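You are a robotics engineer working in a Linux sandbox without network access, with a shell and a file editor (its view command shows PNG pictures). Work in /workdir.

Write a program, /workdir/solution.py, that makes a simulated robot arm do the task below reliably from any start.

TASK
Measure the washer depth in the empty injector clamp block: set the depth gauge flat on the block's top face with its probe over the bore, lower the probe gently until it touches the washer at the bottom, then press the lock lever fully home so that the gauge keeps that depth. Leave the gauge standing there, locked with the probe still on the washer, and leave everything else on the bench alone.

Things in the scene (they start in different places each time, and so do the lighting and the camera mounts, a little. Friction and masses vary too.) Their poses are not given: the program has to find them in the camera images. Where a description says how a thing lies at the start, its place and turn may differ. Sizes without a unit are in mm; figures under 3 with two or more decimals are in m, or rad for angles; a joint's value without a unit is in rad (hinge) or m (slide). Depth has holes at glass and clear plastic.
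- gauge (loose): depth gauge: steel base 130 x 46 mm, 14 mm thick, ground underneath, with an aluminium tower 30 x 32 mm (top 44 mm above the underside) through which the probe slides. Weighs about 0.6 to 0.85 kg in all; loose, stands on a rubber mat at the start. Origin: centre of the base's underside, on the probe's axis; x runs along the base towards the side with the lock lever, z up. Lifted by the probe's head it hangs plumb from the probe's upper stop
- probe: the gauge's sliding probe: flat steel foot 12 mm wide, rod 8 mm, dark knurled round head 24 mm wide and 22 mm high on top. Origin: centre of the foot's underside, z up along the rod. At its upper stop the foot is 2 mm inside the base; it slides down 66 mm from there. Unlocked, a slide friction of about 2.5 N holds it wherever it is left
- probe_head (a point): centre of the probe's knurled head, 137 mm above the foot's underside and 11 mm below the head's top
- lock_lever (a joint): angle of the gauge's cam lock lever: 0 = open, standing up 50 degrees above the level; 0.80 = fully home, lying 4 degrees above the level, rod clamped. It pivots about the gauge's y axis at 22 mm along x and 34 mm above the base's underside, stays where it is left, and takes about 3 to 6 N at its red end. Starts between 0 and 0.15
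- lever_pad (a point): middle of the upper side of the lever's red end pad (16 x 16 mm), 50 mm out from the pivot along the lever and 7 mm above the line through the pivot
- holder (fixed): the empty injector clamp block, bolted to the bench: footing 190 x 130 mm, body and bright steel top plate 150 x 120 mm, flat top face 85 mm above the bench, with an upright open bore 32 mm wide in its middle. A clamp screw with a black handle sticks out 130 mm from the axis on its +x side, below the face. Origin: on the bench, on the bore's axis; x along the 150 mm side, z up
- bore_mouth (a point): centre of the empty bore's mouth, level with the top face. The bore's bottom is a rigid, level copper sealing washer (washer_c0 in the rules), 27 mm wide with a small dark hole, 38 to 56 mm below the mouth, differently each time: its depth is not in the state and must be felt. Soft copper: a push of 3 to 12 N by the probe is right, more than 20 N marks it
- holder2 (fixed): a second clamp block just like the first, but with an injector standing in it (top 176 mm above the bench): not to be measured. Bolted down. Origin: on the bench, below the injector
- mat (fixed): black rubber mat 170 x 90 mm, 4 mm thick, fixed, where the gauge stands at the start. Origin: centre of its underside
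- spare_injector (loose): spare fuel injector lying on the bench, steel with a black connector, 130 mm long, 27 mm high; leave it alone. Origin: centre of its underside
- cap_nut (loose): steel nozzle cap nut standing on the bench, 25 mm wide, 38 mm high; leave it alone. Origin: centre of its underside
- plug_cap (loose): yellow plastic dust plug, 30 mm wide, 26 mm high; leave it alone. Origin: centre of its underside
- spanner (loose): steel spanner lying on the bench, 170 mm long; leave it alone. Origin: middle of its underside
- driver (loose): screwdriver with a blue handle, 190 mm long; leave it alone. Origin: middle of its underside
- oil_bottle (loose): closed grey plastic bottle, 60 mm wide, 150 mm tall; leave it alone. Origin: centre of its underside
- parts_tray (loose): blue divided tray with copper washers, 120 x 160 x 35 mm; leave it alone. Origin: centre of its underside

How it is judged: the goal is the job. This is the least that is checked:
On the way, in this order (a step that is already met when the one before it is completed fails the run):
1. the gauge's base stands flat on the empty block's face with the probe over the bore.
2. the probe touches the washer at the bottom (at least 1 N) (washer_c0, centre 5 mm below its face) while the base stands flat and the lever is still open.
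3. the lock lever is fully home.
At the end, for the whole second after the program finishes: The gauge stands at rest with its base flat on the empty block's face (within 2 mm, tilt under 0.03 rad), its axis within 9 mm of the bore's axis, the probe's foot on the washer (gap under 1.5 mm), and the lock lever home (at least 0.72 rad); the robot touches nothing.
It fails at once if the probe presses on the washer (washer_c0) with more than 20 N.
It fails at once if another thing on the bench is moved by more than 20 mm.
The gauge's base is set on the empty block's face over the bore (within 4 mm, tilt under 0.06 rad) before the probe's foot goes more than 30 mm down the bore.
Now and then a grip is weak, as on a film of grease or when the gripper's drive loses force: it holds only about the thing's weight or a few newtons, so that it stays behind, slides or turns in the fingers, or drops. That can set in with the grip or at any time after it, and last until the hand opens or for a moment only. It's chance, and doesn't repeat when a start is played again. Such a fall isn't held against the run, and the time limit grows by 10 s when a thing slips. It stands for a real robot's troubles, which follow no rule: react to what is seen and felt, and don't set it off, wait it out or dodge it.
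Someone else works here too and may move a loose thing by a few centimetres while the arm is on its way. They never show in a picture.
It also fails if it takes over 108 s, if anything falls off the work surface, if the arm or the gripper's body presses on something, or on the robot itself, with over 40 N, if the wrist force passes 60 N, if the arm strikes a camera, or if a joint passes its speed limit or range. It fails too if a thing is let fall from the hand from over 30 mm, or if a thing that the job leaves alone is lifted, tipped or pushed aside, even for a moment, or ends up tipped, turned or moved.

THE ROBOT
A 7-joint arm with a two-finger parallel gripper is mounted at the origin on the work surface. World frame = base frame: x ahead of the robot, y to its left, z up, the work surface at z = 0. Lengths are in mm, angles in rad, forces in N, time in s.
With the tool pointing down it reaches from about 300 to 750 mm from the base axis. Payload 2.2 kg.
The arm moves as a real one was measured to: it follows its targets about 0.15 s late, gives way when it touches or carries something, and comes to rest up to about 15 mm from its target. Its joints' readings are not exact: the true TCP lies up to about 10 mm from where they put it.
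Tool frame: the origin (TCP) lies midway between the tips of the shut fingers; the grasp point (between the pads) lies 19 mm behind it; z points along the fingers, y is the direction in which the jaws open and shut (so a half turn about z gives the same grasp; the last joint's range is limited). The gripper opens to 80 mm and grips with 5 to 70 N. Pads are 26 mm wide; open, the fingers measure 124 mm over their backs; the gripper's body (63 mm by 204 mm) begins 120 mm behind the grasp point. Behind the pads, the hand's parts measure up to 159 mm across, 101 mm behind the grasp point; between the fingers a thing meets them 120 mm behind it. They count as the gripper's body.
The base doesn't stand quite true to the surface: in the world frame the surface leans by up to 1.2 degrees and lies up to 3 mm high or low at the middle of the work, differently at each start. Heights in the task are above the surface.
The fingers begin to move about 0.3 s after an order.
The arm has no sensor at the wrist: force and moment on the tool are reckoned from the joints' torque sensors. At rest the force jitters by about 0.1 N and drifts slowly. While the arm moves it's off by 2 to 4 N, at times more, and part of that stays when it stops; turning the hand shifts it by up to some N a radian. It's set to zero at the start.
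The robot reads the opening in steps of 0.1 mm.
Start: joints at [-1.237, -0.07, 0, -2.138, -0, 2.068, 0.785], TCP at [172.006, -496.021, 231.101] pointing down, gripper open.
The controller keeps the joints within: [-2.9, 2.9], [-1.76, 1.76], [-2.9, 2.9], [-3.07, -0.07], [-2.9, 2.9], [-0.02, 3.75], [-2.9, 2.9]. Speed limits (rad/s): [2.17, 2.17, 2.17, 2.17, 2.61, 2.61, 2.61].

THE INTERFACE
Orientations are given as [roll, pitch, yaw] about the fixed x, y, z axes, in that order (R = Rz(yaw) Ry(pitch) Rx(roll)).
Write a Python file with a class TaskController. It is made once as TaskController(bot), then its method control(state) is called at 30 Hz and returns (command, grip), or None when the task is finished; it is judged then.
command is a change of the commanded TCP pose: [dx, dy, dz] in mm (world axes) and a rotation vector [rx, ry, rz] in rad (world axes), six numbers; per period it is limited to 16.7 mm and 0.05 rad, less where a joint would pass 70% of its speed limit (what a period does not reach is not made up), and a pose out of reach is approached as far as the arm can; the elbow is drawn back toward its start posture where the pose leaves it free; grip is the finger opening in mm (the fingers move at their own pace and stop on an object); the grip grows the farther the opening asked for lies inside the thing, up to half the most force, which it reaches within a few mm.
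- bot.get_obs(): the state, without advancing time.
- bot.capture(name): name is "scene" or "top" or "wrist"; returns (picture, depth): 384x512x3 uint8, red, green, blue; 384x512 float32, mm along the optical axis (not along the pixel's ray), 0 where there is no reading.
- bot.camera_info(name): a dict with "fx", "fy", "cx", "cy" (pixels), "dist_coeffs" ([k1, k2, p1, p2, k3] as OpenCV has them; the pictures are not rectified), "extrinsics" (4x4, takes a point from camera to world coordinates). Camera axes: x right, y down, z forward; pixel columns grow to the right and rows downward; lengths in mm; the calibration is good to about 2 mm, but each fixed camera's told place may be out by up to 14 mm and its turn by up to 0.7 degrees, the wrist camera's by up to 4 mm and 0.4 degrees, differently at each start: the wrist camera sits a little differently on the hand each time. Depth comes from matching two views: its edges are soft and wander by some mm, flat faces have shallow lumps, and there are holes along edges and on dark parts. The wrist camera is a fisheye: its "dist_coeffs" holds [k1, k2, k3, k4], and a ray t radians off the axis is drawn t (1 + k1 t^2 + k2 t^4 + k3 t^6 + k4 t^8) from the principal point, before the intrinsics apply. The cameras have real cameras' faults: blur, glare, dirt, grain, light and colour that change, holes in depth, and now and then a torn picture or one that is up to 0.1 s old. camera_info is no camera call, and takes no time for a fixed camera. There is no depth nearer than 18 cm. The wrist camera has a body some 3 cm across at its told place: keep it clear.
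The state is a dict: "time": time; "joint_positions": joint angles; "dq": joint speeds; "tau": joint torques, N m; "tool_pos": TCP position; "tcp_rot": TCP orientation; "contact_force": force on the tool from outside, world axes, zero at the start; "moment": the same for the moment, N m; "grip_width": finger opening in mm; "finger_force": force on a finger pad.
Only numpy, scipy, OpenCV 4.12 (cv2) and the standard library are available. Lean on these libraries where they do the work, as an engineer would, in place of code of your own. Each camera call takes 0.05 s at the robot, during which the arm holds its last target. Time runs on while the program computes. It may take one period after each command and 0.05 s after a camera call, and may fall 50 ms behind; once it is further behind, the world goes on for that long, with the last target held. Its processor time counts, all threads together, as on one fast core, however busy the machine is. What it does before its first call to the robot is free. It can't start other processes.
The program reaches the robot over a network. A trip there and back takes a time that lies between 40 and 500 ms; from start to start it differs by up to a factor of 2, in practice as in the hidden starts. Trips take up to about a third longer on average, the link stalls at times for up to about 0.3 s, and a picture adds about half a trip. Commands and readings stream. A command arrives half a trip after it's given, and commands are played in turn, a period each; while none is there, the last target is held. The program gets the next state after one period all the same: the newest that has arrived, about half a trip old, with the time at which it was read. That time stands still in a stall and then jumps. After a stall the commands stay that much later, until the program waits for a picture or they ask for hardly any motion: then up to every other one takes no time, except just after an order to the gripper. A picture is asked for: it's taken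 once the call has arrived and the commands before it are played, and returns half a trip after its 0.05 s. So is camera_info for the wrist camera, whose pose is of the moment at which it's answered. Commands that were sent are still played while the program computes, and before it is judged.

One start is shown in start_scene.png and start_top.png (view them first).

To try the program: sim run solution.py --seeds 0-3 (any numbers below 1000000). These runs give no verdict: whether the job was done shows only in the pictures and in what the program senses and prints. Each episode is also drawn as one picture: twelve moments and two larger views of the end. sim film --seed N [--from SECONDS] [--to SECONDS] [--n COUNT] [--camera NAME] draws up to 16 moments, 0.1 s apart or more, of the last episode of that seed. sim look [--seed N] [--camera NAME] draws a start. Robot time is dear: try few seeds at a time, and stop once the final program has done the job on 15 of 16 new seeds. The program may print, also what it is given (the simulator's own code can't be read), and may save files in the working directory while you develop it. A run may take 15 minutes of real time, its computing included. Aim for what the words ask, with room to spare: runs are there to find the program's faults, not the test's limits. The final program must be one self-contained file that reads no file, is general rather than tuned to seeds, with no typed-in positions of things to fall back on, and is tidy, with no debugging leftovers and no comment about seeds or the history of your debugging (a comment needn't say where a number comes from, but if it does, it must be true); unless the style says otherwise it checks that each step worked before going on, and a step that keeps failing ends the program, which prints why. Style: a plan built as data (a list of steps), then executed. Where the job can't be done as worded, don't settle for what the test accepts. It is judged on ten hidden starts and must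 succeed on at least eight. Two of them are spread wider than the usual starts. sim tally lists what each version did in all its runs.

View /workdir/start_scene.png

View /workdir/start_top.png

```bash
cd /workdir; ls -la; sim --help; sim run --help; sim look --help; sim film --help; nproc; python3 -c "import numpy,scipy,cv2,sys;print(numpy.__version__,scipy.__version__,cv2.__version__,sys.version)"; python3 -c "import matplotlib"
```

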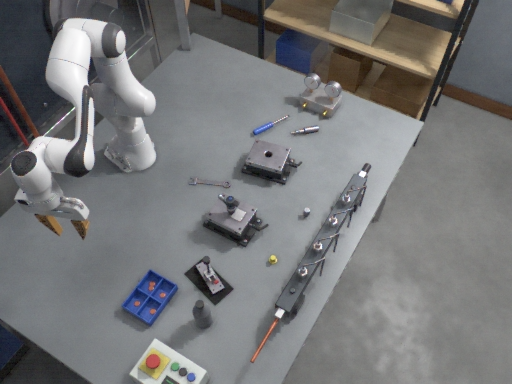

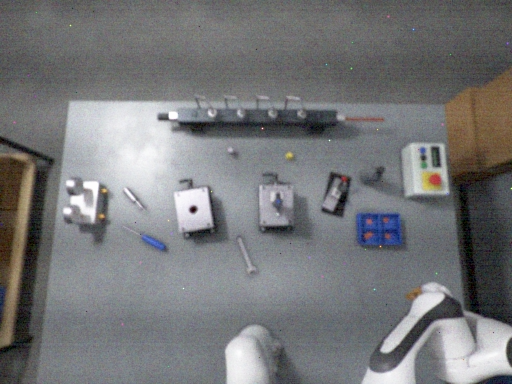

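```text
total 628
drwxr-xr-x  3 agent agent   4096 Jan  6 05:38 .
drwxr-xr-x 23 root  root    4096 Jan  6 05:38 ..
drwxr-xr-x  2 agent agent   4096 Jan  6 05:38 pics
-rw-r--r--  1 agent agent 277225 Jan  1  1970 start_scene.png
-rw-r--r--  1 agent agent 348818 Jan  1  1970 start_top.png
usage: sim [-h] {run,look,film,tally} ...

positional arguments:
  {run,look,film,tally}

options:
  -h, --help            show this help message and exit
usage: sim run [-h] [--seeds SEEDS] [--film] program

positional arguments:
  program

options:
  -h, --help     show this help message and exit
  --seeds SEEDS
  --film
usage: sim look [-h] [--seed SEED] [--camera CAMERA]

options:
  -h, --help       show this help message and exit
  --seed SEED
  --camera CAMERA
usage: sim film [-h] [--seed SEED] [--from START] [--to STOP] [--n N]
                [--camera CAMERA]

options:
  -h, --help       show this help message and exit
  --seed SEED
  --from START
  --to STOP
  --n N
  --camera CAMERA
4
2.3.5 1.16.1 4.12.0 3.13.15 (main, Aug  5 2026, 12:25:43) [GCC 15.3.0]
Traceback (most recent call last):
  File "<string>", line 1, in <module>
    import matplotlib
ModuleNotFoundError: No module named 'matplotlib'
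```

```bash
cd /workdir; ls pics; for s in 0 1 2; do sim look --seed $s; done; sim look --seed 0 --camera wrist; sim look --seed 1 --camera top; ls pics; sim tally
```

```text
picture: /workdir/pics/look_1.png
picture: /workdir/pics/look_2.png
picture: /workdir/pics/look_3.png
picture: /workdir/pics/look_4.png
picture: /workdir/pics/look_5.png
look_1.png
look_2.png
look_3.png
look_4.png
look_5.png
no runs yet
```

View /workdir/pics/look_1.png

View /workdir/pics/look_2.png

View /workdir/pics/look_4.png

View /workdir/pics/look_5.png

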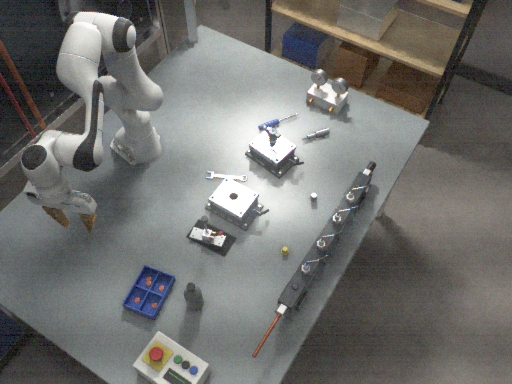

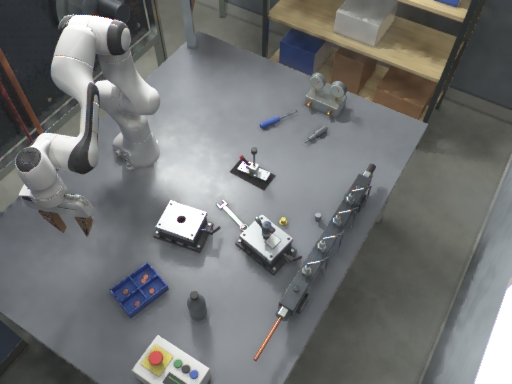

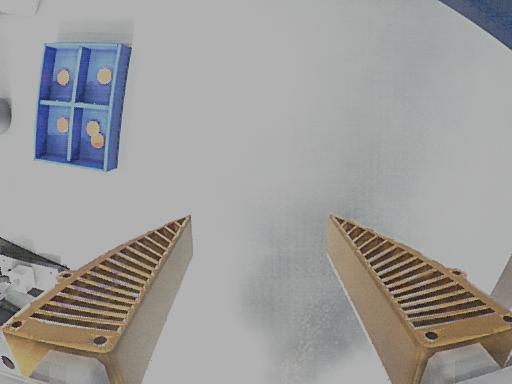

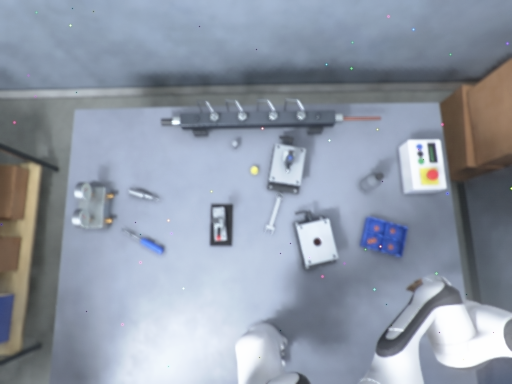

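```bash
mkdir -p /workdir/dev /workdir/data; cd /workdir; cat > dev/explore1.py <<'EOF'
import numpy as np, pickle, time, os
from scipy.spatial.transform import Rotation as Rot
class TaskController:
    def __init__(s, bot):
        s.bot=bot; s.log=[]; s.caps=[]; s.g=s.run(); s.st=None
    def cap(s,n):
        t=s.bot.get_obs()['time']
        im,d=s.bot.capture(n); t1=s.bot.get_obs()['time']; ci=s.bot.camera_info(n); o=s.bot.get_obs()
        print(n,t,t1,o['time'])
        s.caps.append((n,im,d,ci,o))
    def move(s,p,R,T):
        n=int(T*30); p0=s.p.copy(); R0=s.R; rv=(R*R0.inv()).as_rotvec()
        for i in range(1,n+1):
            u=i/n; u=u**3*(10-15*u+6*u*u)
            pn=p0+(np.array(p)-p0)*u; Rn=Rot.from_rotvec(rv*u)*R0
            c=np.r_[pn-s.p,(Rn*s.R.inv()).as_rotvec()]; s.p=pn; s.R=Rn
            yield c,80
    def wait(s,T):
        for i in range(int(T*30)): yield np.zeros(6),80
    def run(s):
        print(s.st)
        s.p=np.array(s.st['tool_pos'],float); s.R=Rot.from_euler('xyz',s.st['tcp_rot'])
        for n in ('top','scene','wrist'): s.cap(n)
        print(s.caps[0][3],s.caps[1][3],s.caps[2][3])
        yield from s.move([420,-200,350],Rot.from_euler('xyz',[np.pi,0,0]),2)
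        yield from s.wait(1.0); s.cap('wrist')
        yield from s.move([450,100,300],Rot.from_euler('xyz',[np.pi,0,0]),1.5)
        yield from s.wait(1.0); s.cap('wrist'); s.cap('top')
        k=len([f for f in os.listdir('/workdir/data') if f.startswith('e1')])
        pickle.dump((s.log,s.caps),open('/workdir/data/e1_%d_%d.pkl'%(time.time(),os.getpid()),'wb'))
    def control(s,st):
        s.st=st
        r=next(s.g,None)
        s.log.append((st,s.p.copy(),s.R.as_rotvec()))
        return r
EOF
time sim run dev/explore1.py --seeds 0-3; ls -la data pics
```

```text
seed 0: ran (10.0 s)
  peaks (forces smoothed over 0.04 s; joint_speed as a share of its limit): {'wrist_N': 2.04, 'joint_speed': 0.26}
  printed:
    {'time': 0.0, 'joint_positions': array([-1.23701329e+00, -6.66990052e-02,  2.58882908e-05, -2.13771038e+00,
           -2.79058676e-07,  2.06798569e+00,  7.85025515e-01]), 'dq': array([-0.00135678, -0.00057627, -0.00132338,  0.00034499,  0.0008525 ,
            0.00196087, -0.00011517]), 'tau': array([-1.50517243e-01, -2.83598674e+01, -1.41280170e-01,  2.32019164e+01,
            5.60912580e-01,  2.50008615e+00, -1.52648569e-02]), 'tool_pos': array([ 171.9572613 , -495.86035873,  229.45129722]), 'tcp_rot': array([ 3.14159061e+00,  3.02568594e-03, -1.23701285e+00]), 'contact_force': array([0., 0., 0.]), 'moment': array([-0.00146942, -0.00095048, -0.00221025]), 'finger_force': 0.0, 'grip_width': 80.514}
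    top 0.0 0.2667 0.2667
    scene 0.2667 0.7167 0.7167
    wrist 0.7167 1.0833 1.35
    {'fx': 312.04, 'fy': 311.72800000000007, 'cx': 257.044, 'cy': 192.276, 'dist_coeffs': array([-5.334e-02,  6.130e-02,  9.000e-05,  2.300e-04, -2.032e-02]), 'extrinsics': array([[-1.29931131e-02, -9.85325372e-01,  1.70191336e-01,
             3.64298881e+02],
           [-9.99866225e-01,  1.44940879e-02,  7.57980769e-03,
            -8.17816446e+00],
           [-9.93534502e-03, -1.70070084e-01, -9.85381883e-01,
             1.23858588e+03],
           [ 0.00000000e+00,  0.00000000e+00,  0.00000000e+00,
             1.00000000e+00]])} {'fx': 493.3333333333333, 'fy': 493.3333333333333, 'cx': 255.5, 'cy': 191.5, 'dist_coeffs': array([0., 0., 0., 0., 0.]), 'extrinsics': array([[ 8.49984437e-01,  4.35156674e-01, -2.96926128e-01,
             1.08930161e+03],
           [ 5.26783859e-01, -6.96703661e-01,  4.86932002e-01,
            -8.83411386e+02],
           [ 5.02218950e-03, -5.70300515e-01, -8.21420781e-01,
             1.64587780e+03],
           [ 0.00000000e+00,  0.00000000e+00,  0.00000000e+00,
             1.00000000e+00]])} {'fx': 335.44000000000005, 'fy': 335.20000000000005, 'cx': 255.5, 'cy': 191.5, 'dist_coeffs': array([-0.012,  0.   ,  0.   ,  0.   ]), 'extrinsics': array([[-9.44844544e-01, -3.19045039e-01, -7.40206077e-02,
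             1.94998542e+02],
           [-3.27517331e-01,  9.19641682e-01,  2.16775403e-01,
            -5.59200248e+02],
           [-1.08868082e-03,  2.29062089e-01, -9.73411205e-01,
             4.14629743e+02],
           [ 0.00000000e+00,  0.00000000e+00,  0.00000000e+00,
             1.00000000e+00]])}
    wrist 4.3 4.7833 5.0167
    wrist 7.525 8.0 8.2083
    top 8.2083 8.5833 8.5833
seed 1: ran (11.51 s)
  peaks (forces smoothed over 0.04 s; joint_speed as a share of its limit): {'wrist_N': 1.74, 'joint_speed': 0.28}
  printed:
    {'time': 0.0, 'joint_positions': array([-1.23699730e+00, -6.66913398e-02,  2.94931361e-06, -2.13772642e+00,
            4.48415169e-06,  2.06802367e+00,  7.84993034e-01]), 'dq': array([-0.00090015, -0.00048301,  0.00207533,  0.00123519,  0.00107362,
            0.00072532,  0.00063538]), 'tau': array([ 4.06141059e-01, -2.84603938e+01,  4.64229554e-01,  2.32275186e+01,
            6.26160352e-01,  2.50807024e+00, -1.74788631e-02]), 'tool_pos': array([ 171.95643797, -495.86516527,  229.44314578]), 'tcp_rot': array([-3.14158889e+00,  3.01141017e-03, -1.23698953e+00]), 'contact_force': array([0., 0., 0.]), 'moment': array([ 0.00218109, -0.00499024,  0.00147641]), 'finger_force': 0.0, 'grip_width': 80.514}
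    top 0.0 0.3833 0.3833
    scene 0.3833 0.9917 0.9917
    wrist 0.9917 1.5583 1.9417
    {'fx': 312.04, 'fy': 311.72800000000007, 'cx': 257.044, 'cy': 192.276, 'dist_coeffs': array([-5.334e-02,  6.130e-02,  9.000e-05,  2.300e-04, -2.032e-02]), 'extrinsics': array([[-1.97393945e-02, -9.86383282e-01,  1.63273931e-01,
             3.57216301e+02],
           [-9.99771821e-01,  2.08073525e-02,  4.83319150e-03,
             2.05754133e+01],
           [-8.16467752e-03, -1.63141271e-01, -9.86568935e-01,
             1.25391396e+03],
           [ 0.00000000e+00,  0.00000000e+00,  0.00000000e+00,
             1.00000000e+00]])} {'fx': 493.3333333333333, 'fy': 493.3333333333333, 'cx': 255.5, 'cy': 191.5, 'dist_coeffs': array([0., 0., 0., 0., 0.]), 'extrinsics': array([[ 8.51275173e-01,  4.23238052e-01, -3.10161461e-01,
             1.12151618e+03],
           [ 5.24682898e-01, -6.93573500e-01,  4.93622990e-01,
            -8.82355720e+02],
           [-6.19973756e-03, -5.82945410e-01, -8.12487669e-01,
             1.59879727e+03],
           [ 0.00000000e+00,  0.00000000e+00,  0.00000000e+00,
             1.00000000e+00]])} {'fx': 335.44000000000005, 'fy': 335.20000000000005, 'cx': 255.5, 'cy': 191.5, 'dist_coeffs': array([-0.012,  0.   ,  0.   ,  0.   ]), 'extrinsics': array([[-9.44844565e-01, -3.19045152e-01, -7.40198525e-02,
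             1.94997778e+02],
           [-3.27517270e-01,  9.19642245e-01,  2.16773105e-01,
            -5.59199232e+02],
           [-1.08862476e-03,  2.29059670e-01, -9.73411774e-01,
             4.14631461e+02],
           [ 0.00000000e+00,  0.00000000e+00,  0.00000000e+00,
             1.00000000e+00]])}
    wrist 4.8583 5.5833 5.9417
    wrist 8.425 9.0833 9.475
    top 9.475 9.9917 9.9917
seed 2: ran (10.82 s)
  peaks (forces smoothed over 0.04 s; joint_speed as a share of its limit): {'wrist_N': 1.9, 'joint_speed': 0.28}
  printed:
    {'time': 0.0, 'joint_positions': array([-1.23697534e+00, -6.66819762e-02,  1.36598032e-05, -2.13771219e+00,
           -1.34138408e-05,  2.06804316e+00,  7.85004085e-01]), 'dq': array([ 7.59735353e-04,  1.74045891e-04,  5.69282045e-04, -1.14929734e-03,
            6.38701317e-04,  2.54694062e-04,  2.62509242e-05]), 'tau': array([ -0.28076413, -28.31905843,  -0.33826008,  23.20979988,
             0.57467296,   2.50729194,  -0.08025726]), 'tool_pos': array([ 171.97228387, -495.87148603,  229.44652682]), 'tcp_rot': array([ 3.14157996e+00,  2.98704509e-03, -1.23695940e+00]), 'contact_force': array([0., 0., 0.]), 'moment': array([ 0.0005493 ,  0.00286574, -0.00156079]), 'finger_force': 0.0, 'grip_width': 80.514}
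    top 0.0 0.325 0.325
    scene 0.325 0.8083 0.8083
    wrist 0.8083 1.275 1.6
    {'fx': 312.04, 'fy': 311.72800000000007, 'cx': 257.044, 'cy': 192.276, 'dist_coeffs': array([-5.334e-02,  6.130e-02,  9.000e-05,  2.300e-04, -2.032e-02]), 'extrinsics': array([[ 1.30373663e-02, -9.83254712e-01,  1.81769629e-01,
             3.50465695e+02],
           [-9.99846401e-01, -1.49487395e-02, -9.14924449e-03,
             1.47876094e+01],
           [ 1.17132646e-02, -1.81622427e-01, -9.83298578e-01,
             1.26382373e+03],
           [ 0.00000000e+00,  0.00000000e+00,  0.00000000e+00,
             1.00000000e+00]])} {'fx': 493.3333333333333, 'fy': 493.3333333333333, 'cx': 255.5, 'cy': 191.5, 'dist_coeffs': array([0., 0., 0., 0., 0.]), 'extrinsics': array([[ 8.52750203e-01,  4.30217862e-01, -2.96191971e-01,
             1.09973260e+03],
           [ 5.22318947e-01, -7.02488670e-01,  4.83417610e-01,
            -8.74993818e+02],
           [-9.66133665e-05, -5.66941143e-01, -8.23758296e-01,
             1.62028555e+03],
           [ 0.00000000e+00,  0.00000000e+00,  0.00000000e+00,
             1.00000000e+00]])} {'fx': 335.44000000000005, 'fy': 335.20000000000005, 'cx': 255.5, 'cy': 191.5, 'dist_coeffs': array([-0.012,  0.   ,  0.   ,  0.   ]), 'extrinsics': array([[-9.44844558e-01, -3.19044956e-01, -7.40207876e-02,
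             1.94998621e+02],
           [-3.27517291e-01,  9.19641623e-01,  2.16775712e-01,
            -5.59203205e+02],
           [-1.08860027e-03,  2.29062440e-01, -9.73411123e-01,
             4.14624828e+02],
           [ 0.00000000e+00,  0.00000000e+00,  0.00000000e+00,
             1.00000000e+00]])}
    wrist 4.675 5.275 5.575
    wrist 8.0333 8.6167 8.9083
    top 8.9083 9.375 9.375
seed 3: ran (10.54 s)
  peaks (forces smoothed over 0.04 s; joint_speed as a share of its limit): {'wrist_N': 2.98, 'joint_speed': 0.28}
  printed:
    {'time': 0.0, 'joint_positions': array([-1.23699088e+00, -6.67081493e-02, -2.53764930e-06, -2.13771998e+00,
            2.64281292e-05,  2.06801193e+00,  7.85009094e-01]), 'dq': array([-9.64539313e-05,  6.33909299e-04, -8.27415197e-04, -6.88443075e-04,
           -2.14325150e-04, -6.33031652e-04,  1.57430827e-04]), 'tau': array([-5.62879198e-01, -2.86297046e+01, -6.70771680e-01,  2.30582549e+01,
            5.60094418e-01,  2.51291643e+00, -1.93197354e-03]), 'tool_pos': array([ 171.96202841, -495.86407989,  229.45393265]), 'tcp_rot': array([-3.14156932e+00,  2.99989482e-03, -1.23701511e+00]), 'contact_force': array([0., 0., 0.]), 'moment': array([-0.00145161, -0.002018  , -0.00308588]), 'finger_force': 0.0, 'grip_width': 80.514}
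    top 0.0 0.3333 0.3333
    scene 0.3333 0.775 0.775
    wrist 0.775 1.1833 1.5083
    {'fx': 312.04, 'fy': 311.72800000000007, 'cx': 257.044, 'cy': 192.276, 'dist_coeffs': array([-5.334e-02,  6.130e-02,  9.000e-05,  2.300e-04, -2.032e-02]), 'extrinsics': array([[ 2.35845835e-02, -9.86095616e-01,  1.64496820e-01,
             3.41978991e+02],
           [-9.99692922e-01, -2.20108321e-02,  1.13835399e-02,
             8.77154453e+00],
           [-7.60454694e-03, -1.64714783e-01, -9.86311924e-01,
             1.25798894e+03],
           [ 0.00000000e+00,  0.00000000e+00,  0.00000000e+00,
             1.00000000e+00]])} {'fx': 493.3333333333333, 'fy': 493.3333333333333, 'cx': 255.5, 'cy': 191.5, 'dist_coeffs': array([0., 0., 0., 0., 0.]), 'extrinsics': array([[ 8.45177624e-01,  4.54349629e-01, -2.81498133e-01,
             1.07482645e+03],
           [ 5.34225786e-01, -7.01692668e-01,  4.71412992e-01,
            -8.75479792e+02],
           [ 1.66611422e-02, -5.48811274e-01, -8.35780229e-01,
             1.63630730e+03],
           [ 0.00000000e+00,  0.00000000e+00,  0.00000000e+00,
             1.00000000e+00]])} {'fx': 335.44000000000005, 'fy': 335.20000000000005, 'cx': 255.5, 'cy': 191.5, 'dist_coeffs': array([-0.012,  0.   ,  0.   ,  0.   ]), 'extrinsics': array([[-9.44844490e-01, -3.19045784e-01, -7.40180820e-02,
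             1.94997376e+02],
           [-3.27517486e-01,  9.19643314e-01,  2.16768245e-01,
            -5.59197007e+02],
           [-1.08876032e-03,  2.29054498e-01, -9.73412991e-01,
             4.14637061e+02],
           [ 0.00000000e+00,  0.00000000e+00,  0.00000000e+00,
             1.00000000e+00]])}
    wrist 4.4917 5.0333 5.3083
    wrist 7.8167 8.35 8.6583
    top 8.6583 9.0833 9.0833
seed 0 drawn, picture: /workdir/pics/film_4_0.png
seed 1 drawn, picture: /workdir/pics/film_4_1.png
seed 2 drawn, picture: /workdir/pics/film_4_2.png
seed 3 drawn, picture: /workdir/pics/film_4_3.png
4 run
data:
total 32712
drwxr-xr-x 2 agent agent    4096 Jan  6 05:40 .
drwxr-xr-x 5 agent agent    4096 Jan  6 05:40 ..
-rw-r--r-- 1 agent agent 8368200 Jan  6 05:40 e1_1799214024_1182.pkl
-rw-r--r-- 1 agent agent 8368200 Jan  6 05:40 e1_1799214025_1183.pkl
-rw-r--r-- 1 agent agent 8368200 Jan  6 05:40 e1_1799214025_1185.pkl
-rw-r--r-- 1 agent agent 8368200 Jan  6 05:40 e1_1799214026_1181.pkl

pics:
total 6724
drwxr-xr-x 2 agent agent    4096 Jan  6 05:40 .
drwxr-xr-x 5 agent agent    4096 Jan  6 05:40 ..
-rw-r--r-- 1 agent agent 1437873 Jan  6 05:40 film_4_0.png
-rw-r--r-- 1 agent agent 1449900 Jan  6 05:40 film_4_1.png
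-rw-r--r-- 1 agent agent 1379726 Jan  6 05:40 film_4_2.png
-rw-r--r-- 1 agent agent 1424221 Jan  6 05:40 film_4_3.png
-rw-r--r-- 1 agent agent  341967 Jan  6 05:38 look_1.png
-rw-r--r-- 1 agent agent  224829 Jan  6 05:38 look_2.png
-rw-r--r-- 1 agent agent  206571 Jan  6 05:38 look_3.png
-rw-r--r-- 1 agent agent  205559 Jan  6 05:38 look_4.png
-rw-r--r-- 1 agent agent  189341 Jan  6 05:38 look_5.png

real	0m15.102s
user	0m0.031s
sys	0m0.004s
```

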